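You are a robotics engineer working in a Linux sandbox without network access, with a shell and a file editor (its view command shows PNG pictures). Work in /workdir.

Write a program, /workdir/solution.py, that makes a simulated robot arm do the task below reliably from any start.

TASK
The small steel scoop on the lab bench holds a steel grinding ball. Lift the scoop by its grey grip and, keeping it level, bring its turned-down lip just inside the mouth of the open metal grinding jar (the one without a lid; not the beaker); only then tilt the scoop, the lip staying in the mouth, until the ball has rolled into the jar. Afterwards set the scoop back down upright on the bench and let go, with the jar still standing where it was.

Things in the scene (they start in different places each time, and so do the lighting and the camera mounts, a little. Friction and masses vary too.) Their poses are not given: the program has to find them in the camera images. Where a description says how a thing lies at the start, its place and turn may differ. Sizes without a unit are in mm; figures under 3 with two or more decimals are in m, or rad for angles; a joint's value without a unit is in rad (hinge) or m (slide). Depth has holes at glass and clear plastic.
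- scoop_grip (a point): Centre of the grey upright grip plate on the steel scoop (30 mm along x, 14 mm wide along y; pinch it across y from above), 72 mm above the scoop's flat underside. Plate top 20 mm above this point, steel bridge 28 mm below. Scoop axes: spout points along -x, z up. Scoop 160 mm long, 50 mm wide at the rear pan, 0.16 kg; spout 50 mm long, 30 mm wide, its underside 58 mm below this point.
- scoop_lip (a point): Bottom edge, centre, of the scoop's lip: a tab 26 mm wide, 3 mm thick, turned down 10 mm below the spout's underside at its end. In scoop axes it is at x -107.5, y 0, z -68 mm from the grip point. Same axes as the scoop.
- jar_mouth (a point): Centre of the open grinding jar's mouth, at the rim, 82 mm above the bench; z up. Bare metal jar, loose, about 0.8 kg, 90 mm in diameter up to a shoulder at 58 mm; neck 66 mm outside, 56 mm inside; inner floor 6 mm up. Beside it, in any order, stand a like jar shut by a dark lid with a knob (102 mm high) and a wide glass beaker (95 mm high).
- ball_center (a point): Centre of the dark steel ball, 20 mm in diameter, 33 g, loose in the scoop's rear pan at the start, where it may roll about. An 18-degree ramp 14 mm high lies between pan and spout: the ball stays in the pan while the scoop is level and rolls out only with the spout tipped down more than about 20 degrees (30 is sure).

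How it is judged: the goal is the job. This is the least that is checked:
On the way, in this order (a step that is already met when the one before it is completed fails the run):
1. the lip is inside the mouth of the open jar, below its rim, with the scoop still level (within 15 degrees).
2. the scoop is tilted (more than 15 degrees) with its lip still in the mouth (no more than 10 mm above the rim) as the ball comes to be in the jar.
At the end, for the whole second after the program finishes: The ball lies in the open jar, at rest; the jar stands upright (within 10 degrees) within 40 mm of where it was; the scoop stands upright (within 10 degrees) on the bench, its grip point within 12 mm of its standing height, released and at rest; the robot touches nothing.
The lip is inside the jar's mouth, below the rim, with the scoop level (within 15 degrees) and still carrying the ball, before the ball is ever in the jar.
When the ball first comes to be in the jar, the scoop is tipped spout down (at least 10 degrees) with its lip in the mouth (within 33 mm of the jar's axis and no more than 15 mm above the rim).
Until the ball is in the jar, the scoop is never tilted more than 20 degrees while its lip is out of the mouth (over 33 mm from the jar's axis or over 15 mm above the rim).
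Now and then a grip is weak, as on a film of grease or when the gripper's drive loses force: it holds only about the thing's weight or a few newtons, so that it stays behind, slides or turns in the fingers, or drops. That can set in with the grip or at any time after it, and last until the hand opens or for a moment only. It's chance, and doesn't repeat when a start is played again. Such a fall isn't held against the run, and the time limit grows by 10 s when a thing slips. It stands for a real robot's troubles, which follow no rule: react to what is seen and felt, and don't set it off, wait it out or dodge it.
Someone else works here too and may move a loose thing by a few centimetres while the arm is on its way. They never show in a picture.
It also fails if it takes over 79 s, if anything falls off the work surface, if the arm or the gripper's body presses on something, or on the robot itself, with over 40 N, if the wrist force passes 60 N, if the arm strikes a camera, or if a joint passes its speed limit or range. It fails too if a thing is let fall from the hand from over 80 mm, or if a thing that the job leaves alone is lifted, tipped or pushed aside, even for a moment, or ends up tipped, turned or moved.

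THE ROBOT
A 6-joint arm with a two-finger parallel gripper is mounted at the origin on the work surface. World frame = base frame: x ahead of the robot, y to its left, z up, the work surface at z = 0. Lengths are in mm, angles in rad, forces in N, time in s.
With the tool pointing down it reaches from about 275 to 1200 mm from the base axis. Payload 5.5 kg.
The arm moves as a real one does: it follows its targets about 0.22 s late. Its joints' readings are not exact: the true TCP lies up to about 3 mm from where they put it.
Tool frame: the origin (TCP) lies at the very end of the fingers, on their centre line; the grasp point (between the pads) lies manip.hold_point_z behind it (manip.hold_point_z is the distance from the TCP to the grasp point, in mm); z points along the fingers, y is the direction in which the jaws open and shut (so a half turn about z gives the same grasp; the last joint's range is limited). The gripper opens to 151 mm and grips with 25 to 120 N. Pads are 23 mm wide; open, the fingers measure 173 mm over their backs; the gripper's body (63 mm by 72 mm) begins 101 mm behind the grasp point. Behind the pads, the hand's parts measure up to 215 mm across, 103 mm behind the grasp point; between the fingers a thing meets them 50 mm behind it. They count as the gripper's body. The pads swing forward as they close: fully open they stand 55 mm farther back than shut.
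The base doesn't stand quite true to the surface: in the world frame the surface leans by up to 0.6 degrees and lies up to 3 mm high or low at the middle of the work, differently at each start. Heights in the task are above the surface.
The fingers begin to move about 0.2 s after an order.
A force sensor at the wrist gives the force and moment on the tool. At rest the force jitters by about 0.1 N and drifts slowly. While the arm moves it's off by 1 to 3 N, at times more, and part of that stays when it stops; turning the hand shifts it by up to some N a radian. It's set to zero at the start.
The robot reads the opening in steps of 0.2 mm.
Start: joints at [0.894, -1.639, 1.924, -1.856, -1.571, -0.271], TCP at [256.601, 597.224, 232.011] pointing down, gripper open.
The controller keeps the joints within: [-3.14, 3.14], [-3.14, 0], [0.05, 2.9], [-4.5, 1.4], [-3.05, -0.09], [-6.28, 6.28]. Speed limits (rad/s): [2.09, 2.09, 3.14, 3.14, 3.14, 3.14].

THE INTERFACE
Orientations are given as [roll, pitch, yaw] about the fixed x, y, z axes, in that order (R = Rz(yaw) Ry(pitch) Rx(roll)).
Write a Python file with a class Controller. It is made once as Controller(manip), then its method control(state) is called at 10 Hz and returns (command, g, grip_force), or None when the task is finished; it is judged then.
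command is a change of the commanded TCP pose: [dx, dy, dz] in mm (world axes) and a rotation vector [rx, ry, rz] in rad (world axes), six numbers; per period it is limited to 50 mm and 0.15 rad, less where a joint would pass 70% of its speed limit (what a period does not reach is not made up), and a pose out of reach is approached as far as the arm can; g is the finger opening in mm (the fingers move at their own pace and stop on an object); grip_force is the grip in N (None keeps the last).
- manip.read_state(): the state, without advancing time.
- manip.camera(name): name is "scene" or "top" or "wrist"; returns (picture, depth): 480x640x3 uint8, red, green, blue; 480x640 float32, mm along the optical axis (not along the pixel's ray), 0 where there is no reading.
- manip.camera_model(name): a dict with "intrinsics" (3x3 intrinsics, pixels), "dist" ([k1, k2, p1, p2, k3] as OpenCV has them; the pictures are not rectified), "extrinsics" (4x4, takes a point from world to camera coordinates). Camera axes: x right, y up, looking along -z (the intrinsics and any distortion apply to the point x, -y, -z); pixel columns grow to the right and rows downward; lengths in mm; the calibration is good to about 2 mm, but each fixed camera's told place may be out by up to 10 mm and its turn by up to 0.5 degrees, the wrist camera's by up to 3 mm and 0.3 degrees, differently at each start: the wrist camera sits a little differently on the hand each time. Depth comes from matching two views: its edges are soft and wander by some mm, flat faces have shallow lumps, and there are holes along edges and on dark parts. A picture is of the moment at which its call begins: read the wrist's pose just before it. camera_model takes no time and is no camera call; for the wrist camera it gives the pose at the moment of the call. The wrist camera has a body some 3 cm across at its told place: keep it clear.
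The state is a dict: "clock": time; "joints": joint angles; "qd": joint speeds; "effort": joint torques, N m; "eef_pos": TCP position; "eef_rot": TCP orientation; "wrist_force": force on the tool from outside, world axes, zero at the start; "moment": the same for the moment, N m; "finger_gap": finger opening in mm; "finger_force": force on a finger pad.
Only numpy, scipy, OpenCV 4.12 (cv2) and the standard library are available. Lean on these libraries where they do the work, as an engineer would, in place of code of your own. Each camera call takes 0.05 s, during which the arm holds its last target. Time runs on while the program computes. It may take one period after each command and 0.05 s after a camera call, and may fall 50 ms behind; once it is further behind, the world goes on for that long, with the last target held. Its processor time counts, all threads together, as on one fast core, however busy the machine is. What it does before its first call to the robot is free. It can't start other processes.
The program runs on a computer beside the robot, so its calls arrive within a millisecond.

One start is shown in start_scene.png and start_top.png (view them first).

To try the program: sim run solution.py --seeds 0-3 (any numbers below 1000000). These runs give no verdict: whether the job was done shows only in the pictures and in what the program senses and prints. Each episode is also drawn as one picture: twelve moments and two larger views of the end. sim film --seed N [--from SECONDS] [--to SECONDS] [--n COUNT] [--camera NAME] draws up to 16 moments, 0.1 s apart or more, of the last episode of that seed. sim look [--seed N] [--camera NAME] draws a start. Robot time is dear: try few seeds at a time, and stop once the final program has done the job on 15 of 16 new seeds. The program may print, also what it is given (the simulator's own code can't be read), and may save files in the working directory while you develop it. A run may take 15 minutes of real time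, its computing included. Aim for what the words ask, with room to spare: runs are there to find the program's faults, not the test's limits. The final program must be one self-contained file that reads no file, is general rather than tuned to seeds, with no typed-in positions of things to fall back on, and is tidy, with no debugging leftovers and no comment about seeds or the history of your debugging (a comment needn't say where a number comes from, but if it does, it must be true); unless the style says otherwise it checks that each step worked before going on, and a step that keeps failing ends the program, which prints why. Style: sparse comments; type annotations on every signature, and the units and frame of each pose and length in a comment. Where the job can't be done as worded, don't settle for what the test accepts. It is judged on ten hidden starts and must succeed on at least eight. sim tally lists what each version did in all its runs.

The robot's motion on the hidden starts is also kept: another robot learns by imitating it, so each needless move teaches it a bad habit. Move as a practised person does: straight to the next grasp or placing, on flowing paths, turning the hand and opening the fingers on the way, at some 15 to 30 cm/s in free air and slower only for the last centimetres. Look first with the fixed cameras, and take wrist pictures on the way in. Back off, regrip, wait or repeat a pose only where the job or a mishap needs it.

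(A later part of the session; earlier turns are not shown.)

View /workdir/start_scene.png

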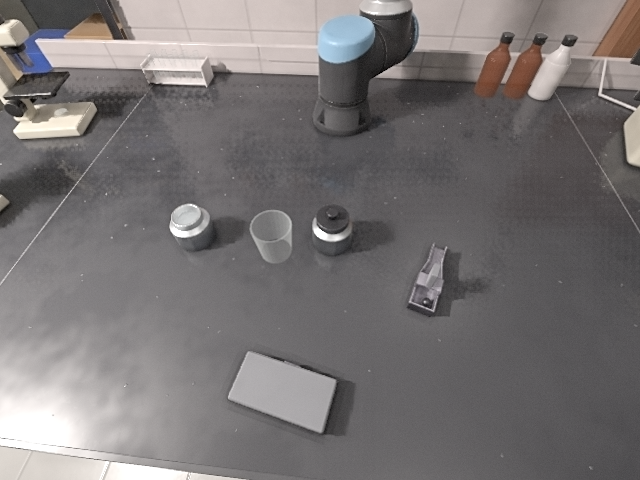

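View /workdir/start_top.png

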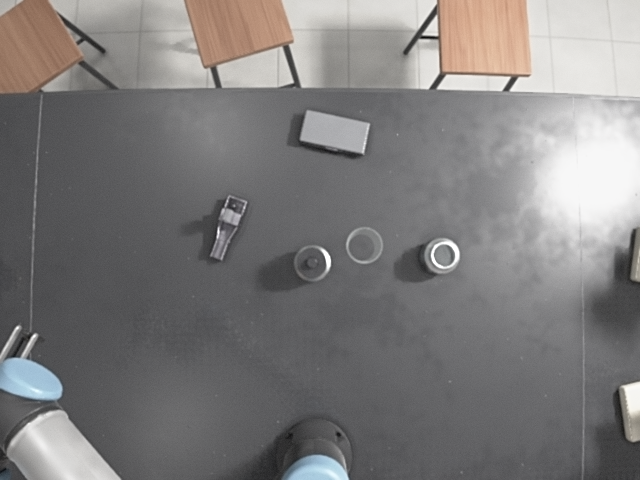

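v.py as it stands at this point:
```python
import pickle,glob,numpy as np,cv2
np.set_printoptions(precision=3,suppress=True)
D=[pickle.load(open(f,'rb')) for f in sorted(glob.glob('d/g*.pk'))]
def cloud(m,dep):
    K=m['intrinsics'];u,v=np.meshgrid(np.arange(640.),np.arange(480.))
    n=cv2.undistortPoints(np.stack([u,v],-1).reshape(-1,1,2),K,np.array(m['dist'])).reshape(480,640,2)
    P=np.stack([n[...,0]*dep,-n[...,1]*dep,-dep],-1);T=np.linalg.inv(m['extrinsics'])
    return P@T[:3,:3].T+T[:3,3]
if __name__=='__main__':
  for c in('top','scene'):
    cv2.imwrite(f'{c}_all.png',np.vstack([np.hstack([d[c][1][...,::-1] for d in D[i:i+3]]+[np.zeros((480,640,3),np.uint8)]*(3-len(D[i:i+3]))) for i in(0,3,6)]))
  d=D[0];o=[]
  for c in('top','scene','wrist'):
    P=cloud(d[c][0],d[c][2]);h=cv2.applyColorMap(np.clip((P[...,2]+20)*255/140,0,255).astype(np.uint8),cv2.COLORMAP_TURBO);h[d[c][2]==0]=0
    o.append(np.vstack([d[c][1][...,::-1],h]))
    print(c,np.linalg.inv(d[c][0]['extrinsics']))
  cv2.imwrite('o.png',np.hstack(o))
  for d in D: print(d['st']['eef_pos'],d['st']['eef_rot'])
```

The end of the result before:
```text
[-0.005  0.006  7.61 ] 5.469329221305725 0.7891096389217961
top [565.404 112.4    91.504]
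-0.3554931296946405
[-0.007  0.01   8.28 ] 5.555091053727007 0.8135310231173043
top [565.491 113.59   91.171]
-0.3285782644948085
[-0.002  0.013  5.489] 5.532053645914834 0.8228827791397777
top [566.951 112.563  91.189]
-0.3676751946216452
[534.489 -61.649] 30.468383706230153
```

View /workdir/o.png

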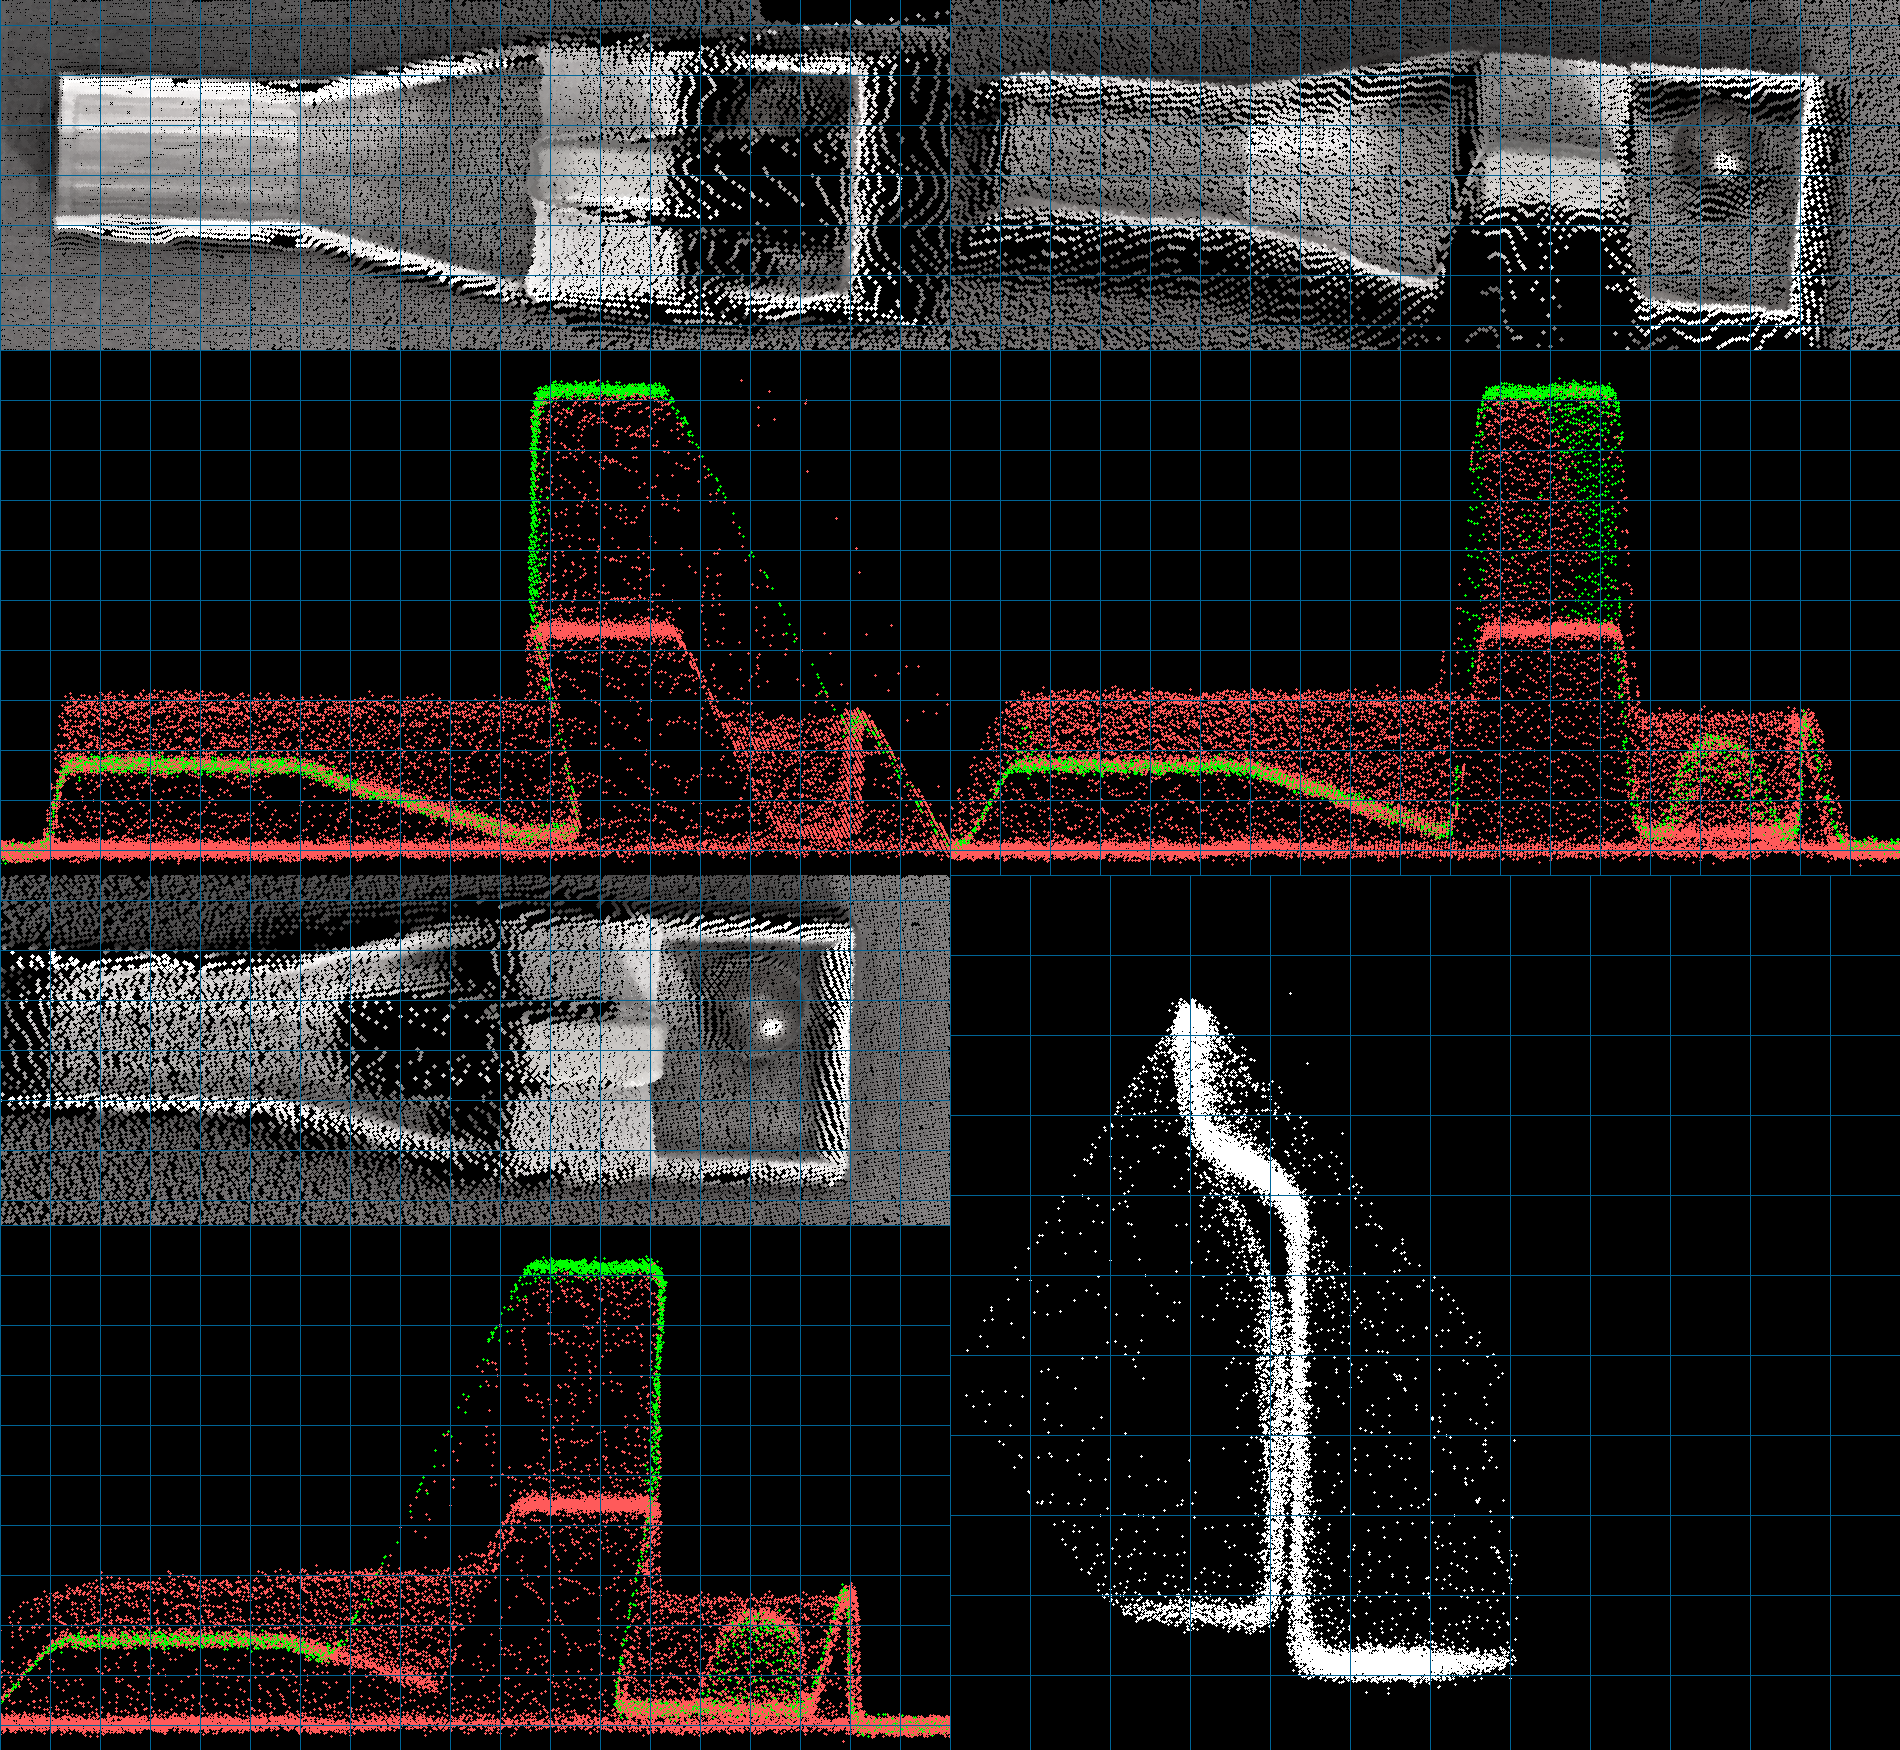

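```bash
cd /workdir; cat > solution.py <<'E'
"""Pour the grinding ball from the scoop into the open jar, then set the scoop down.

Lengths are in mm, angles in rad, times in s, forces in N. A pose is a 4x4 matrix; "coords" are
[x, y, z, roll, pitch, yaw]. Both are in the world frame unless a comment names another.
The scoop frame has its origin at the grip point, the spout along -x and z up.
"""
from __future__ import annotations

from dataclasses import dataclass
from typing import Any, Callable, Generator

import cv2
import numpy as np
from scipy import ndimage
from scipy.optimize import least_squares
from scipy.spatial import cKDTree
from scipy.spatial.transform import Rotation

cv2.setNumThreads(1)

Array = np.ndarray
Command = tuple[Array, float, float]
Steps = Generator[Command, None, Any]

# Scoop, mm, scoop frame.
GRIP_HEIGHT = 72.0
PLATE_WIDTH = 14.0
LIP = np.array([-107.5, 0.0, -68.0])
LIP_HEIGHT = GRIP_HEIGHT + LIP[2]
SCOOP_LENGTH = 160.0
# Vessels, mm; heights are above the bench.
RIM_HEIGHT = 82.0
JAR_RADIUS = 45.0
BEAKER_HEIGHT = 95.0
BEAKER_RADIUS = 46.0
# Pouring: the lip relative to the centre of the mouth, mm.
LIP_SETBACK = 12.0
LIP_DEPTH = 5.0
POUR_DEPTH = 9.0
HOVER = 17.0
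POUR_TILT = np.radians(32.0)
# The hand leans back on the grip, which lets the wrist camera see past the lip.
LEAN = np.radians(15.0)
OPENING = 50.0  # mm
GRIP_FORCE = 70.0
# The mapped part of the bench: world x, y bounds and cell size, mm.
AREA_LOW = np.array([250.0, -520.0])
AREA_HIGH = np.array([900.0, 520.0])
CELL = 4.0
AREA_SHAPE = tuple(np.ceil((AREA_HIGH - AREA_LOW) / CELL).astype(int))

PERIOD = 0.1
TURN_RADIUS = 230.0  # mm of path that one rad of turning counts as
ATTEMPTS = 4


class Mishap(Exception):
    """A step went wrong in a way that another try may mend."""


class Failure(Exception):
    """The job can't be finished."""


def to_pose(coords: Array) -> Array:
    pose = np.eye(4)
    pose[:3, :3] = Rotation.from_euler("xyz", coords[3:]).as_matrix()
    pose[:3, 3] = coords[:3]
    return pose


def to_coords(pose: Array, near_yaw: float = 0.0) -> Array:
    angles = Rotation.from_matrix(pose[:3, :3]).as_euler("xyz")
    angles[2] = near_yaw + (angles[2] - near_yaw + np.pi) % (2 * np.pi) - np.pi
    return np.r_[pose[:3, 3], angles]


def apply(pose: Array, points: Array) -> Array:
    return points @ pose[:3, :3].T + pose[:3, 3]


def heading(yaw: Array | float) -> Array:
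    return np.stack([np.cos(yaw), np.sin(yaw)], axis=-1)


def tilt_of(pose: Array) -> float:
    return float(np.arccos(np.clip(pose[2, 2], -1.0, 1.0)))


def raised(coords: Array, height: float) -> Array:
    return coords + np.array([0.0, 0.0, height, 0.0, 0.0, 0.0])


def thinned(points: Array, count: int) -> Array:
    return points[np.linspace(0, len(points) - 1, min(count, len(points))).astype(int)]


def cell_of(xy: Array) -> tuple[Array, Array]:
    index = np.clip(((xy - AREA_LOW) / CELL).astype(int), 0, np.array(AREA_SHAPE) - 1)
    return index[..., 0], index[..., 1]


def in_area(xy: Array, margin: float = 0.0) -> Array:
    return np.all((xy > AREA_LOW + margin) & (xy < AREA_HIGH - margin), axis=-1)


LIP_POSE = to_pose(np.r_[LIP, 0.0, 0.0, 0.0])  # lip frame in the scoop frame
CELL_CENTRES = AREA_LOW + CELL * (np.moveaxis(np.indices(AREA_SHAPE), 0, -1) + 0.5)


# Shape models

class Solid:
    """Signed distance, mm, to a solid given on a 1 mm grid whose first cell is centred on `low`."""

    def __init__(self, inside: Array, low: Array) -> None:
        outer = ndimage.distance_transform_edt(~inside) - 0.5
        inner = ndimage.distance_transform_edt(inside) - 0.5
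        self.field = np.where(inside, -inner, outer).astype(np.float32)
        self.low = low

    def distance(self, points: Array) -> Array:
        return ndimage.map_coordinates(self.field, (points - self.low).T, order=1, mode="nearest")


def scoop_half_width(x: Array) -> Array:
    return np.interp(x, [-59.0, -16.0], [15.0, 25.0])


def scoop_floor(x: Array) -> Array:
    return np.interp(x, [-59.0, -16.0], [17.0, 3.0]) - GRIP_HEIGHT


def scoop_top(x: Array, y: Array) -> Array:
    """Height, mm, of the scoop as seen from above, in the scoop frame; -inf beside it."""
    inset = np.minimum(scoop_half_width(x) - np.abs(y), 51.0 - x)
    top = np.where(inset < 3.0, np.where(x < 0.0, -41.0, -45.0), scoop_floor(x))
    top = np.where(np.abs(x) < 15.0, np.where(np.abs(y) < PLATE_WIDTH / 2, 20.0, -28.0), top)
    return np.where((inset > 0.0) & (x > -109.0), top, -np.inf)


def build_scoop() -> Solid:
    x, y, z = np.meshgrid(np.arange(-139.5, 80), np.arange(-54.5, 55), np.arange(-99.5, 50),
                          indexing="ij", sparse=True)
    return Solid((z < scoop_top(x, y)) & (z > -GRIP_HEIGHT), np.array([-139.5, -54.5, -99.5]))


def build_jar() -> Solid:
    """The jar's section, in radius and height above the bench."""
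    r, z = np.meshgrid(np.arange(0.5, 90), np.arange(-9.5, 120), indexing="ij", sparse=True)
    outer = np.interp(z, [58.0, 66.0], [JAR_RADIUS, 33.0])
    inner = np.interp(z, [52.0, 62.0], [40.0, 28.0])
    return Solid((r < outer) & (z < RIM_HEIGHT) & ((r > inner) | (z < 6.0)), np.array([0.5, -9.5]))


def build_landmarks() -> Array:
    """Points on the scoop's upper faces, mm, scoop frame."""
    x, y = (grid.ravel() for grid in np.meshgrid(np.arange(-104.0, 12.0, 8.0), [-19.0, -4.0, 4.0, 19.0]))
    points = np.c_[x, y, scoop_top(x, y)]
    return points[points[:, 2] > 8.0 - GRIP_HEIGHT]


SCOOP = build_scoop()
JAR = build_jar()
LANDMARKS = build_landmarks()


# Perception

@dataclass
class View:
    """One depth picture."""
    points: Array  # world, mm
    heights: Array  # of the points above the bench, mm
    plane: Array  # the bench: z = plane @ [x, y, 1]
    eye: Array  # camera position, world, mm
    gaps: list[Array]  # for each large hole in the depth, the world directions of its rays

    def bench(self, xy: Array) -> float:
        return float(self.plane @ np.r_[xy[:2], 1.0])


class Camera:
    def __init__(self, manip: Any, name: str) -> None:
        self.manip, self.name = manip, name
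        model = manip.camera_model(name)
        pixels = np.stack(np.meshgrid(np.arange(0.0, 640, 2), np.arange(0.0, 480, 2)), axis=-1)
        flat = cv2.undistortPoints(pixels.reshape(-1, 1, 2), np.asarray(model["intrinsics"], float),
                                   np.asarray(model["dist"], float)).reshape(pixels.shape)
        self.rays = np.dstack([flat[..., 0], -flat[..., 1], -np.ones(pixels.shape[:2])])  # camera frame
        self.plane = np.zeros(3)

    def look(self) -> View:
        pose = np.linalg.inv(self.manip.camera_model(self.name)["extrinsics"])
        depth = np.ascontiguousarray(self.manip.camera(self.name)[1][::2, ::2])
        valid = depth > 0
        gaps = []
        if self.name == "wrist":
            # Readings smeared across an edge lie on neither side of it.
            spread = cv2.morphologyEx(cv2.medianBlur(depth, 3), cv2.MORPH_GRADIENT, np.ones((3, 3)))
            valid &= spread < 25.0
        else:
            holes = cv2.morphologyEx((~valid).astype(np.uint8), cv2.MORPH_OPEN, np.ones((5, 5)))
            count, labels = cv2.connectedComponents(holes)
            gaps = [self.rays[labels == label] @ pose[:3, :3].T for label in range(1, count)]
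        points = apply(pose, self.rays[valid] * depth[valid, None])
        points = points[in_area(points[:, :2]) & (points[:, 2] > -40.0)]
        self.fit_bench(points)
        heights = points[:, 2] - points[:, :2] @ self.plane[:2] - self.plane[2]
        return View(points, heights, self.plane, pose[:3, 3], gaps)

    def fit_bench(self, points: Array) -> None:
        low = thinned(points[points[:, 2] < 35.0], 2000)
        if len(low) < 500:
            return
        basis = np.c_[low[:, :2], np.ones(len(low))]
        plane = np.array([0.0, 0.0, np.median(low[:, 2])])
        for tolerance in (10.0, 5.0, 2.5):
            near = np.abs(low[:, 2] - basis @ plane) < tolerance
            plane = np.linalg.lstsq(basis[near], low[near, 2], rcond=None)[0]
        self.plane = plane


def height_map(view: View) -> Array:
    """Height above the bench, mm, of each cell; what is as high as the arm is left out."""
    keep = (view.heights > 12.0) & (view.heights < 115.0)
    heights = np.zeros(AREA_SHAPE, np.float32)
    np.maximum.at(heights, cell_of(view.points[keep, :2]), view.heights[keep].astype(np.float32))
    return heights


def coverage(points: Array, pose: Array) -> float:
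    """The share of the scoop's landmarks that `points` bear out at `pose`."""
    if not len(points):
        return 0.0
    return float(np.mean(cKDTree(points).query(apply(pose, LANDMARKS), distance_upper_bound=5.0)[0] < 4.0))


def fit_scoop(points: Array, guess: Array, reach: float = 10.0) -> tuple[Array, float]:
    """The scoop's pose near `guess`, from the points within `reach` mm of it, and its coverage."""
    local = apply(np.linalg.inv(guess), points)
    local = local[np.all((local > [-135.0, -50.0, -95.0]) & (local < [75.0, 50.0, 45.0]), axis=1)]
    sample = thinned(local[np.abs(SCOOP.distance(local)) < reach], 600)
    if len(sample) < 60:
        return guess, 0.0
    scale = np.array([1.0, 1.0, 1.0, 0.01, 0.01, 0.01])

    def residuals(step: Array) -> Array:
        return np.r_[SCOOP.distance(apply(to_pose((step - 100.0) * scale), sample)), 0.1 * (step - 100.0)]

    step = least_squares(residuals, np.full(6, 100.0), loss="soft_l1", f_scale=1.0, diff_step=2e-3,
                         xtol=2e-4, max_nfev=10).x
    change = np.linalg.inv(to_pose((step - 100.0) * scale))
    return guess @ change, coverage(local, change)


def find_scoop(view: View) -> Array | None:
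    """The pose of the standing scoop, searched for by its tall narrow grip plate."""
    tall = (height_map(view) > 76.0).astype(np.uint8)
    count, _, stats, centres = cv2.connectedComponentsWithStats(cv2.dilate(tall, np.ones((3, 3))))
    points = view.points[(view.heights > 6.0) & (view.heights < 115.0)]
    yaws = np.radians(np.arange(0.0, 360.0, 8.0))
    turned = np.einsum("aij,nj->ani", Rotation.from_euler("z", yaws[:, None]).as_matrix(), LANDMARKS)
    best, best_share = None, 0.55
    for label in range(1, count):
        xy = AREA_LOW + CELL * (centres[label, ::-1] + 0.5)
        near = points[np.linalg.norm(points[:, :2] - xy, axis=1) < 130.0]
        if not 12.0 < stats[label, 2:4].max() * CELL < 64.0 or len(near) < 60:
            continue
        grip = np.r_[xy, view.bench(xy) + GRIP_HEIGHT]
        misses = cKDTree(thinned(near, 1500)).query(turned + grip, distance_upper_bound=12.0)[0]
        yaw = yaws[np.argmin(np.minimum(misses, 12.0).mean(axis=1))]
        pose, share = fit_scoop(near, to_pose(np.r_[grip, 0.0, 0.0, yaw]))
        if share > best_share:
            best, best_share = pose, share
    return best


def find_jar(view: View, keep: Array | bool = True) -> Array | None:
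    """The centre of the open jar's mouth, world, mm: a ring at rim height with no lid in it."""
    keep = keep & (view.heights > 15.0) & (view.heights < 108.0)
    points = np.c_[view.points[keep, :2], view.heights[keep]]
    rim = np.zeros(AREA_SHAPE, np.float32)
    rim[cell_of(points[points[:, 2] > 73.0, :2])] = 1.0
    radius = CELL * np.hypot(*np.ogrid[-11:12, -11:12])
    ring = np.abs(radius - 30.5) < 3.0
    votes = cv2.filter2D(rim, -1, (ring - 1.0 * (radius < 22.0) - 0.5 * (radius > 38.0)) / ring.sum())
    if votes.max() < 0.2:
        return None
    xy = CELL_CENTRES.reshape(-1, 2)[np.argmax(votes)]
    sample = thinned(points[np.linalg.norm(points[:, :2] - xy, axis=1) < 50.0], 500)

    def residuals(centre: Array) -> Array:
        return JAR.distance(np.c_[np.linalg.norm(sample[:, :2] - centre, axis=1), sample[:, 2]])

    fit = least_squares(residuals, xy, loss="soft_l1", xtol=1e-4, max_nfev=10)
    if np.mean(np.abs(fit.fun) < 4.0) < 0.7:
        return None
    return np.r_[fit.x, view.bench(fit.x) + RIM_HEIGHT]


def ball_in_chute(view: View, scoop: Array) -> bool:
    """Whether the ball shows on the ramp or in the spout of the scoop at pose `scoop`."""
    x, y, z = apply(np.linalg.inv(scoop), view.points).T
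    above = z - scoop_floor(x)
    inside = (x > -107.0) & (x < -18.0) & (np.abs(y) < scoop_half_width(x) - 8.0)
    return np.count_nonzero(inside & (above > 11.0) & (above < 23.0)) >= 8


# Planning

def footprint(lip_xy: Array, yaw: Array | float) -> Array:
    """Points along the scoop's centre line, world x and y, mm, on a new last but one axis."""
    along = np.linspace(0.0, SCOOP_LENGTH - 10.0, 7)[:, None]
    return lip_xy[..., None, :] + along * heading(yaw)[..., None, :]


class Obstacles:
    """What stands on the bench, other than the scoop and the open jar."""

    def __init__(self, view: View, scoop: Array, jar: Array) -> None:
        heights = height_map(view)
        x, y, _ = np.moveaxis(apply(np.linalg.inv(scoop), np.dstack([CELL_CENTRES, heights])), -1, 0)
        heights[(x > -130.0) & (x < 75.0) & (np.abs(y) < 58.0)] = 0.0
        heights[np.linalg.norm(CELL_CENTRES - jar[:2], axis=-1) < JAR_RADIUS + 14.0] = 0.0
        heights[cv2.blur((heights > 0).astype(np.float32), (5, 5)) < 0.25] = 0.0
        for rays in view.gaps:
            # Glass gives no depth. The far end of its outline is the beaker's rim.
            drop = view.bench(view.eye) + BEAKER_HEIGHT - view.eye[2]
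            outline = rays[:, :2] * drop / rays[:, 2:]
            middle = outline.mean(axis=0)
            away = middle / np.linalg.norm(middle)
            centre = view.eye[:2] + middle + away * (((outline - middle) @ away).max() - BEAKER_RADIUS)
            if len(rays) > 100 and in_area(centre):
                heights[np.linalg.norm(CELL_CENTRES - centre, axis=-1) < BEAKER_RADIUS] = BEAKER_HEIGHT
        self.room = CELL * ndimage.distance_transform_edt(heights == 0.0)
        self.tall_room = CELL * ndimage.distance_transform_edt(heights < 55.0)
        self.tops = cv2.dilate(heights, cv2.getStructuringElement(cv2.MORPH_ELLIPSE, (25, 25)))

    def pouring_yaw(self, start: Array, jar: Array) -> float:
        """The scoop's yaw at the jar that is clear of its neighbours and handiest from lip coords `start`."""
        yaws = start[5] + np.radians(np.arange(-100.0, 101.0, 5.0))
        body = footprint(jar[:2] + LIP_SETBACK * heading(yaws), yaws)
        room = self.tall_room[cell_of(body[:, 2:])].min(axis=1)
        travel = np.linalg.norm(body[:, 4] - footprint(start[:2], start[5])[4], axis=1)
        cost = travel + 110.0 * np.abs(yaws - start[5]) + 10.0 * np.maximum(75.0 - room, 0.0)
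        return float(yaws[np.argmin(cost)])

    def resting_place(self, start: Array, jar: Array) -> Array:
        """Lip x, y and yaw of the free place on the bench nearest to lip coords `start`."""
        steps = np.arange(-300.0, 301.0, 15.0)
        moves = np.stack(np.meshgrid(steps, steps, np.radians([0.0, -20.0, 20.0, -40.0, 40.0])), -1).reshape(-1, 3)
        places = start[[0, 1, 5]] + moves
        body = footprint(places[:, :2], places[:, 2])
        to_jar = np.linalg.norm(body - jar[:2], axis=-1) - JAR_RADIUS
        room = (np.minimum(self.room[cell_of(body)], to_jar) + [20, 10, 0, 0, 0, 0, 0]).min(axis=1)
        travel = np.linalg.norm(body - footprint(start[:2], start[5]), axis=-1).mean(axis=1)
        cost = (travel + 60.0 * np.abs(moves[:, 2]) + 30.0 * np.maximum(62.0 - room, 0.0)
                + 1e4 * ~in_area(body, 30.0).all(axis=1))
        return places[np.argmin(cost)]

    def route(self, start: Array, end: Array, jar: Array, jar_margin: float) -> Array:
        """Lip coords of a level way between two lip coords: round tall things if it can, else over them."""
        share = np.linspace(0.0, 1.0, 40)[:, None]
        line = start + share * (end - start)
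        chord = end[:2] - start[:2]
        side = np.array([-chord[1], chord[0]]) / max(np.linalg.norm(chord), 100.0)
        bulges = np.arange(-180.0, 181.0, 15.0)[:, None, None]
        bows = np.concatenate([bulges * np.sin(np.pi * share ** power) for power in (1.0, 1.6)])
        ways = line[:, :2] + bows * side
        body = footprint(ways, line[:, 5])
        tops = self.tops[cell_of(body)].max(axis=-1)
        strides = np.linalg.norm(np.diff(body[:, :, 4], axis=1), axis=-1)
        cost = (strides * (1.0 + 0.005 * tops[:, 1:])).sum(axis=1) + 250.0 * (tops > 55.0).any(axis=1)
        best = np.argmin(cost)
        line[:, :2] = ways[best]
        line[:, 3:5] = 0.0
        near_jar = np.linalg.norm(body[best] - jar[:2], axis=-1).min(axis=1) < JAR_RADIUS + jar_margin
        needed = np.maximum(tops[best] + LIP_HEIGHT + 22.0, near_jar * (RIM_HEIGHT + HOVER))
        along = np.r_[0.0, np.cumsum(strides[best])]
        line[:, 2] = jar[2] - RIM_HEIGHT + (needed - 0.4 * np.abs(along - along[:, None])).max(axis=1)
        return line


class Path:
    """A smooth path through coords, with the speed, mm/s, allowed along it."""

    WEIGHTS = np.array([1.0, 1.0, 1.0, TURN_RADIUS, TURN_RADIUS, TURN_RADIUS])

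    def __init__(self, keys: Array, rounding: float, speed: float, accel: float) -> None:
        along = self.measure(keys)
        count = int(along[-1] / 2.0) + 3
        even = np.linspace(0.0, along[-1], count)
        dense = np.column_stack([np.interp(even, along, column) for column in keys.T])
        padded = np.pad(dense, ((count, count), (0, 0)), mode="reflect", reflect_type="odd")
        self.coords = ndimage.gaussian_filter1d(padded, rounding / 2.0, axis=0)[count:-count]
        self.coords[[0, -1]] = keys[[0, -1]]
        self.along = self.measure(self.coords)
        self.length, self.accel = float(self.along[-1]), accel
        tangent = np.gradient(self.coords[:, :3], self.along, axis=0)
        bend = np.linalg.norm(np.gradient(tangent, self.along, axis=0), axis=1)
        self.limits = np.minimum(speed, np.sqrt(1.5 * accel / (bend + 1e-9)))

    @classmethod
    def measure(cls, coords: Array) -> Array:
        return np.r_[0.0, np.cumsum(np.linalg.norm(np.diff(coords, axis=0) * cls.WEIGHTS, axis=1) + 1e-6)]

    def at(self, distance: float) -> Array:
        return np.array([np.interp(distance, self.along, column) for column in self.coords.T])

    def speed(self, distance: float, stop: float) -> float:
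        ahead = self.along >= min(distance, self.length)
        braking = self.limits[ahead] ** 2 + 2.0 * self.accel * (self.along[ahead] - distance)
        left = max(stop - distance, 0.0)
        return float(min(np.sqrt(braking.min()), np.sqrt(2.0 * self.accel * left), 20.0 + 4.0 * left))


@dataclass
class Guidance:
    """What the sensors say about the end of the path being followed."""
    shift: Array  # coords to add to it
    sure: bool = True  # whether its last stretch may be entered
    leave: bool = False  # whether to give the path up


# The job

class Controller:
    def __init__(self, manip: Any) -> None:
        self.manip = manip
        self.scene, self.top, self.wrist = (Camera(manip, name) for name in ("scene", "top", "wrist"))
        self.state = manip.read_state()
        self.target = self.tool()  # commanded TCP pose
        self.opening = OPENING
        self.speed = 0.0  # along the path, mm/s
        self.sent = self.state["clock"]
        lean = to_pose(np.array([0.0, 0.0, 0.0, 0.0, np.pi + LEAN, 0.0]))
        # The scoop's pose in the tool frame: as meant, as used for moving, and as last seen.
        self.grasp = np.linalg.inv(lean @ to_pose(np.array([0.0, 0.0, manip.hold_point_z, 0.0, 0.0, 0.0])))
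        self.hold = self.seen_hold = self.first_hold = self.grasp
        self.scoop = np.eye(4)  # the scoop's pose as last seen
        self.jar = np.zeros(3)  # centre of the mouth, world, mm
        self.obstacles: Obstacles
        self.poured = False
        self.steps = self.run()

    def control(self, state: dict[str, Any]) -> Command | None:
        self.state = state
        return next(self.steps, None)

    def run(self) -> Steps:
        try:
            self.survey()
            yield from self.do_job()
            print("Done: the ball is poured and the scoop stands on the bench.")
        except Failure as failure:
            print(f"Stopped: {failure}.")

    def do_job(self) -> Steps:
        for _ in range(ATTEMPTS):
            try:
                yield from self.pick_up()
                if not self.poured:
                    yield from self.bring_to_jar()
                    yield from self.pour()
                yield from self.set_down()
            except Mishap as mishap:
                print(f"{self.state['clock']:.1f} s: {mishap}.")
                yield from self.recover()
            if self.poured:
                yield from self.withdraw()
                if tilt_of(self.scoop) < np.radians(6.0):
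                    return
        yield from self.withdraw()
        raise Failure(f"the job was not done in {ATTEMPTS} tries")

    # Moving

    def tool(self) -> Array:
        return to_pose(np.r_[self.state["eef_pos"], self.state["eef_rot"]])

    def lip_coords(self) -> Array:
        return to_coords(self.target @ self.hold @ LIP_POSE)

    def move(self, goal: Array) -> Command:
        """One period's command toward the TCP pose `goal`."""
        shift = goal[:3, 3] - self.target[:3, 3]
        turn = Rotation.from_matrix(goal[:3, :3] @ self.target[:3, :3].T).as_rotvec()
        step = np.r_[shift, turn] / max(1.0, np.linalg.norm(shift) / 48.0, np.linalg.norm(turn) / 0.148)
        self.target = self.target.copy()
        self.target[:3, 3] += step[:3]
        self.target[:3, :3] = Rotation.from_rotvec(step[3:]).as_matrix() @ self.target[:3, :3]
        self.sent = self.manip.read_state()["clock"]
        return step, self.opening, GRIP_FORCE

    def settle(self, tolerance: float) -> Steps:
        """Let the arm catch up with its target to within `tolerance` mm."""
        self.speed = 0.0
        for _ in range(8):
            if np.linalg.norm(self.tool()[:3, 3] - self.target[:3, 3]) < tolerance:
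                return
            yield self.move(self.target)

    def follow(self, path: Path, point: Array, guide: Callable[[float], Guidance], last: float = 0.0) -> Steps:
        """Lead the pose `point` (scoop frame) along `path`; True once at its end.

        `guide` is asked each period, with the mm of path left. The `last` mm are entered only when it
        is sure and its shift has been taken up.
        """
        distance, shift, waited = 0.0, np.zeros(6), 0.0
        gate = max(path.length - last, 0.0)
        while True:
            guidance = guide(path.length - distance)
            if guidance.leave:
                return False
            lapse = float(np.clip(self.manip.read_state()["clock"] - self.sent, PERIOD, 1.5 * PERIOD))
            error = guidance.shift - shift
            size = np.linalg.norm(error * [1.0, 1.0, 1.0, 60.0, 60.0, 60.0])
            shift = shift + error * min(0.7, 120.0 * lapse / (size + 1e-9))
            stop = path.length if distance > gate or (guidance.sure and size < 5.0) else gate
            self.speed = min(self.speed + path.accel * lapse, path.speed(distance + self.speed * lapse / 2, stop) + 5.0)
            distance = min(distance + self.speed * lapse, stop)
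            waited += lapse * (distance == gate < path.length)
            if waited > 1.0:
                return False
            change = to_coords(np.linalg.inv(self.hold) @ self.seen_hold)
            self.hold = self.hold @ to_pose(0.5 * change)
            yield self.move(to_pose(path.at(distance) + shift) @ np.linalg.inv(self.hold @ point))
            if distance >= path.length and size < 1.5:
                return True

    # Looking

    def survey(self) -> None:
        """Find the scoop and the open jar with the fixed cameras."""
        scoop = jar = None
        for camera in (self.scene, self.top, self.scene, self.top):
            view = camera.look()
            scoop = find_scoop(view) if scoop is None else scoop
            jar = find_jar(view) if jar is None else jar
            if scoop is not None and jar is not None:
                self.scoop, self.jar = scoop, jar
                return
        raise Failure("the scoop is not to be seen" if scoop is None else "the open jar is not to be seen")

    def wrist_view(self) -> tuple[View, Array]:
        """A wrist picture without the fingers, and the TCP pose at its moment."""
        self.state = self.manip.read_state()
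        tool = self.tool()
        view = self.wrist.look()
        x, y, z = apply(np.linalg.inv(tool), view.points).T
        keep = (z > 5.0) | (np.abs(x) > 24.0) | (np.abs(y) < self.state["finger_gap"] / 2 - 3.0)
        keep &= (z > -50.0) | (np.abs(y) > 115.0)
        view.points, view.heights = view.points[keep], view.heights[keep]
        return view, tool

    def see_standing_scoop(self) -> bool:
        view, _ = self.wrist_view()
        pose, share = fit_scoop(view.points[view.heights > 5.0], self.scoop)
        if share < 0.8:
            pose = find_scoop(view)
        if pose is not None:
            self.scoop = pose
        return pose is not None

    def see_held_scoop(self) -> View:
        """Measure how the scoop sits in the hand; a mishap if it is no longer held well."""
        view, tool = self.wrist_view()
        points = view.points[view.heights > 5.0]
        pose, share = fit_scoop(points, tool @ self.seen_hold)
        if share < 0.7:
            pose, share = fit_scoop(points, pose, reach=25.0)
        if self.state["finger_gap"] < PLATE_WIDTH - 5.0 or share < 0.5:
            raise Mishap("the scoop is out of the hand")
        self.scoop, self.seen_hold = pose, np.linalg.inv(tool) @ pose
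        slip = np.linalg.inv(self.first_hold) @ self.seen_hold
        if np.linalg.norm(slip[:3, 3]) > 8.0 or tilt_of(slip) > np.radians(8.0):
            raise Mishap("the scoop slips in the fingers")
        return view

    def see_jar(self, view: View) -> bool:
        x, y, _ = apply(np.linalg.inv(self.scoop), view.points).T
        beside = (x < -116.0) | (x > 58.0) | (np.abs(y) > scoop_half_width(x) + 4.0)
        jar = find_jar(view, beside & (np.linalg.norm(view.points[:, :2] - self.jar[:2], axis=1) < 120.0))
        if jar is not None:
            self.jar = jar
        return jar is not None

    # Steps

    def pick_up(self) -> Steps:
        self.hold = self.seen_hold = self.grasp
        self.opening = OPENING
        for _ in range(ATTEMPTS):
            if (yield from self.reach_for_grip()):
                break
            self.survey()
        else:
            raise Failure("the wrist camera does not find the scoop")
        self.opening = 0.0
        yield self.move(self.target)
        view = self.scene.look()
        jar = find_jar(view)
        self.jar = self.jar if jar is None else jar
        yield self.move(self.target)
        self.obstacles = Obstacles(view, self.scoop, self.jar)
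        for _ in range(15):
            yield self.move(self.target)
            if self.state["finger_gap"] < PLATE_WIDTH + 3.0 and self.state["finger_force"] > 0.5 * GRIP_FORCE:
                break
        if abs(self.state["finger_gap"] - PLATE_WIDTH) > 3.0:
            raise Mishap("the fingers missed the grip")
        self.first_hold = self.grasp
        self.see_held_scoop()
        self.hold = self.first_hold = self.seen_hold
        self.speed = 0.0

    def reach_for_grip(self) -> Steps:
        start = to_coords(self.target @ self.grasp)
        goal = to_coords(self.scoop, start[5])
        above = raised(goal, 85.0)
        keys = [start, above, goal]
        if np.linalg.norm(goal[:2] - start[:2]) > 200.0:
            # The turn is nearly over by the time the wrist camera has to look.
            keys.insert(1, above + (start - above) * [0.2, 0.2, 0.45, 0.1, 0.1, 0.08])
        sightings = 0

        def guide(left: float) -> Guidance:
            nonlocal sightings
            if 25.0 < left < 190.0:
                sightings = sightings + 1 if self.see_standing_scoop() else 0
            return Guidance(to_coords(self.scoop, goal[5]) - goal, sure=sightings >= 2)

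        return (yield from self.follow(Path(np.array(keys), 18.0, 380.0, 700.0), np.eye(4), guide, last=50.0))

    def lip_in_mouth(self, yaw: float) -> Array:
        return np.r_[self.jar[:2] + LIP_SETBACK * heading(yaw), self.jar[2] - LIP_DEPTH, 0.0, 0.0, yaw]

    def bring_to_jar(self) -> Steps:
        for _ in range(ATTEMPTS):
            start = self.lip_coords()
            goal = self.lip_in_mouth(self.obstacles.pouring_yaw(start, self.jar))
            keys = np.vstack([start, self.obstacles.route(start, goal, self.jar, 55.0), goal])
            sightings = 0

            def guide(left: float) -> Guidance:
                nonlocal sightings
                view = self.see_held_scoop()
                if left < 200.0:
                    sightings += self.see_jar(view)
                shift = self.lip_in_mouth(goal[5]) - goal
                return Guidance(shift, sure=sightings >= 2, leave=np.linalg.norm(shift) > 25.0)

            if (yield from self.follow(Path(keys, 7.0, 250.0, 500.0), LIP_POSE, guide, last=HOVER + 2.0)):
                yield from self.settle(2.0)
                self.see_jar(self.see_held_scoop())
                offset = apply(self.scoop, LIP) - self.jar
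                if np.linalg.norm(offset[:2]) < 20.0 and offset[2] < -2.0:
                    return
        raise Mishap("the lip does not get into the jar's mouth")

    def pour(self) -> Steps:
        start = self.lip_coords()
        tipped = start + [0.0, 0.0, LIP_DEPTH - POUR_DEPTH, 0.0, -POUR_TILT - start[4], 0.0]
        was_there, gone = False, 0

        def guide(left: float) -> Guidance:
            nonlocal was_there, gone
            there = ball_in_chute(self.see_held_scoop(), self.scoop)
            was_there |= there
            gone = gone + 1 if not there and tilt_of(self.scoop) > np.radians(20.0) else 0
            return Guidance(np.zeros(6), leave=was_there and gone >= 2)

        yield from self.follow(Path(np.array([start, tipped]), 2.0, 110.0, 400.0), LIP_POSE, guide)
        self.speed = 0.0
        for _ in range(12):
            if was_there and gone >= 2:
                self.poured = True
                return
            yield self.move(self.target)
            guide(0.0)
        raise Mishap("the ball did not roll out")

    def set_down(self) -> Steps:
        start = self.lip_coords()
        x, y, yaw = self.obstacles.resting_place(start, self.jar)
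        goal = np.array([x, y, self.jar[2] - RIM_HEIGHT + LIP_HEIGHT, 0.0, 0.0, yaw])
        way = self.obstacles.route(start, goal, self.jar, 18.0)
        keys = np.vstack([start, way, goal])
        force = self.state["wrist_force"][2]

        def guide(left: float) -> Guidance:
            view = self.see_held_scoop()
            bench = view.bench(goal[:2] - LIP[0] * heading(yaw))
            touching = left < 15.0 and self.state["wrist_force"][2] > force + 6.0
            return Guidance(raised(np.zeros(6), bench + LIP_HEIGHT - goal[2]), leave=touching)

        yield from self.follow(Path(keys, 7.0, 250.0, 500.0), LIP_POSE, guide)
        yield from self.settle(1.0)
        yield from self.let_go()

    def let_go(self) -> Steps:
        self.opening = OPENING
        for _ in range(15):
            yield self.move(self.target)
            if self.state["finger_gap"] > 28.0:
                return
        raise Failure("the fingers do not open")

    def withdraw(self) -> Steps:
        start = to_coords(self.target @ self.hold)
        self.speed = 0.0
        path = Path(np.array([start, raised(start, 75.0)]), 2.0, 250.0, 700.0)
        yield from self.follow(path, np.eye(4), lambda left: Guidance(np.zeros(6)))
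        yield from self.settle(5.0)
        if not self.see_standing_scoop():
            self.survey()

    def recover(self) -> Steps:
        for _ in range(10):
            yield self.move(self.target)
            self.wrist_view()
        raise Failure("no recovery")
E
cat > devtail.py <<'E'

import pickle as _pk, time as _t, os as _os
_C=Controller
class _M:
    def __init__(s,m): s.m=m; s.pics=[]; s.hold_point_z=m.hold_point_z; s.read_state=m.read_state; s.camera_model=m.camera_model
    def camera(s,n):
        st=s.m.read_state(); md=s.m.camera_model(n); r=s.m.camera(n); s.pics.append((n,st,md,r[0],r[1])); return r
class Controller(_C):
    def __init__(s,m):
        s.log=[]; s.ph=''; s.marks=[]; super().__init__(_M(m))
    def control(s,st):
        t=_t.process_time()
        try: c=super().control(st)
        except Exception:
            import traceback; print(traceback.format_exc()); c=None
        g=s.steps; names=[]
        while g is not None and getattr(g,'gi_frame',None): names.append(g.gi_code.co_name); g=g.gi_yieldfrom
        ph='/'.join(names[2:4])
        if ph.split('/')[0]!=s.ph: s.ph=ph.split('/')[0]; s.marks.append(f"{s.ph}@{st['clock']:.1f}")
        s.log.append(dict(st=st,c=c,ph=ph,cpu=_t.process_time()-t,scoop=s.scoop,jar=s.jar,hold=np.linalg.inv(s.grasp)@s.seen_hold,target=s.target))
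        if c is None:
            for n in('top','scene'): s.manip.camera(n)
            key='%d_%d'%tuple(s.log[0]['jar'][:2]); f=f'd/r_{key}.pk'
            print(f,' '.join(s.marks))
            _pk.dump((s.log,s.manip.pics),open(f,'wb'))
        return c
E
cat > mk.sh <<'E'
cat solution.py devtail.py $1 > dev.py
E
cat > off.py <<'E'
from v import *
import solution as S,time
class M:
    def __init__(s,m,im,dep): s.a=m,im,dep
    def camera_model(s,n): return s.a[0]
    def camera(s,n): return s.a[1:]
if __name__=='__main__':
  o=[]
  for d in D:
    for c in('top','scene'):
        cam=S.Camera(M(*d[c]),c);t=time.time();v=cam.look();t1=time.time();s=S.find_scoop(v);t2=time.time();j=S.find_jar(v);t3=time.time()
        print(c,None if s is None else (S.to_coords(s),S.coverage(v.points,s)),j,np.diff([t,t1,t2,t3]))
    if s is None or j is None: continue
    t=time.time();ob=S.Obstacles(v,s,j);t1=time.time();st=S.to_coords(s@S.LIP_POSE);y=ob.pouring_yaw(st,j);g=np.r_[j[:2]+12*S.heading(y),j[2],0,0,y];r=ob.route(st,g,j,55);t2=time.time();pl=ob.resting_place(g,j);print(np.diff([t,t1,t2,time.time()]),r[::4,2])
    im=cv2.resize(np.dstack([(ob.room==0)*120+(ob.tall_room==0)*120]*3).astype(np.uint8),None,fx=2.4,fy=2.4,interpolation=0)
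    px=lambda p:tuple(((p[:2]-S.AREA_LOW)/4*2.4).astype(int)[::-1].tolist())
    cv2.circle(im,px(j),27,(0,255,255))
    for q in list(r[::3]): cv2.line(im,px(q),px(q[:2]+160*S.heading(q[5])),(0,255,0))
    cv2.line(im,px(pl),px(pl[:2]+160*S.heading(pl[2])),(0,0,255),3);o.append(im[::-1,::-1])
  o+=[o[0]*0]*(9-len(o));cv2.imwrite('o.png',np.vstack([np.hstack(o[i:i+3]) for i in(0,3,6)]))
  log,pics=pickle.load(open('d/ex.pk','rb'))
  for st,m,im,dep in pics:
    cam=S.Camera(M(m,im,dep),'wrist');t=time.time();v=cam.look();t1=time.time();s=S.find_scoop(v);t2=time.time();j=S.find_jar(v);t3=time.time()
    print(None if s is None else (S.to_coords(s),S.coverage(v.points,s)),j,np.diff([t,t1,t2,t3]))
E
OMP_NUM_THREADS=1 python3 off.py
```

View /workdir/o.png

```text
top (array([564.188, 112.288,  84.594,   0.001,  -0.062,  -0.426]), 0.5555555555555556) None [0.027 0.044 0.018]
scene (array([562.986, 106.731,  83.286,   0.006,   0.006,  -0.42 ]), 0.5555555555555556) [531.853 -67.578  90.751] [0.02  0.07  0.012]
[0.015 0.005 0.018] [ 66.454  76.171  85.888  95.605 105.321 107.751 107.751 107.751 107.751
 107.751]
top None None [0.019 0.031 0.006]
scene None [ 596.42  -243.04    73.833] [0.021 0.039 0.015]
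top None None [0.018 0.033 0.005]
scene None [513.748 -58.938  77.912] [0.019 0.091 0.021]
top None None [0.021 0.038 0.007]
scene (array([545.344, 236.057,  83.13 ,  -0.026,   0.   ,  -0.185]), 0.5555555555555556) [ 599.677 -260.132   92.999] [0.022 0.042 0.018]
[0.011 0.004 0.017] [ 36.999  36.999  36.999  36.999  56.571  71.461  71.334  80.668 103.911
 109.999]
top None None [0.021 0.037 0.007]
scene (array([573.481, 167.765,  67.343,  -0.021,  -0.021,   0.289]), 0.6111111111111112) [ 602.177 -145.251   74.223] [0.023 0.181 0.022]
[0.012 0.004 0.018] [18.223 18.223 19.986 32.936 46.077 58.745 70.45  81.774 91.223 91.223]
top None None [0.021 0.037 0.007]
scene (array([654.781, 128.724,  74.394,   0.016,  -0.001,  -0.368]), 0.6111111111111112) [ 525.254 -379.972   81.704] [0.023 0.125 0.019]
[0.012 0.003 0.018] [25.704 32.326 53.969 60.133 61.611 61.611 61.497 72.21  93.345 98.704]
top None None [0.017 0.03  0.005]
scene None [ 527.42  -308.182   88.729] [0.019 0.09  0.012]
top None None [0.014 0.026 0.004]
scene None [410.321 -79.636  81.171] [0.015 0.118 0.012]
(array([566.806, 111.175,  77.706,  -0.013,   0.007,  -0.415]), 0.8888888888888888) [535.012 -63.191  86.906] [0.028 0.036 0.013]
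(array([566.498, 110.556,  77.5  ,   0.011,   0.009,  -0.4  ]), 0.8888888888888888) [534.832 -63.06   86.905] [0.029 0.034 0.014]
(array([566.708, 110.485,  77.669,   0.002,   0.006,  -0.404]), 0.9166666666666666) [534.896 -62.92   86.84 ] [0.019 0.034 0.011]
(array([566.26 , 110.023,  77.42 ,  -0.001,   0.007,  -0.415]), 0.9166666666666666) [534.933 -63.176  86.823] [0.02  0.036 0.01 ]
(array([566.343, 110.72 ,  77.461,   0.001,   0.007,  -0.411]), 0.9444444444444444) [534.835 -63.162  86.805] [0.016 0.036 0.013]
(array([566.326, 110.409,  77.322,   0.011,   0.007,  -0.402]), 0.9722222222222222) [534.817 -63.095  86.75 ] [0.015 0.031 0.01 ]
(array([566.64 , 111.838,  77.388,  -0.009,   0.008,  -0.398]), 0.9722222222222222) [534.887 -63.096  86.718] [0.016 0.035 0.011]
(array([566.155, 110.497,  77.116,   0.009,   0.008,  -0.407]), 1.0) [535.115 -63.231  86.599] [0.015 0.036 0.01 ]
(array([565.954, 110.983,  77.15 ,   0.004,   0.008,  -0.412]), 0.9722222222222222) [535.273 -63.108  86.543] [0.022 0.049 0.015]
(array([563.786, 112.112,  77.665,   0.01 ,   0.007,  -0.402]), 0.9166666666666666) None [0.026 0.04  0.007]
(array([564.247, 113.688,  77.627,   0.01 ,   0.006,  -0.41 ]), 0.8888888888888888) [533.648 -61.41   85.365] [0.015 0.037 0.011]
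None [536.992 -64.458  86.761] [0.021 0.042 0.016]
```

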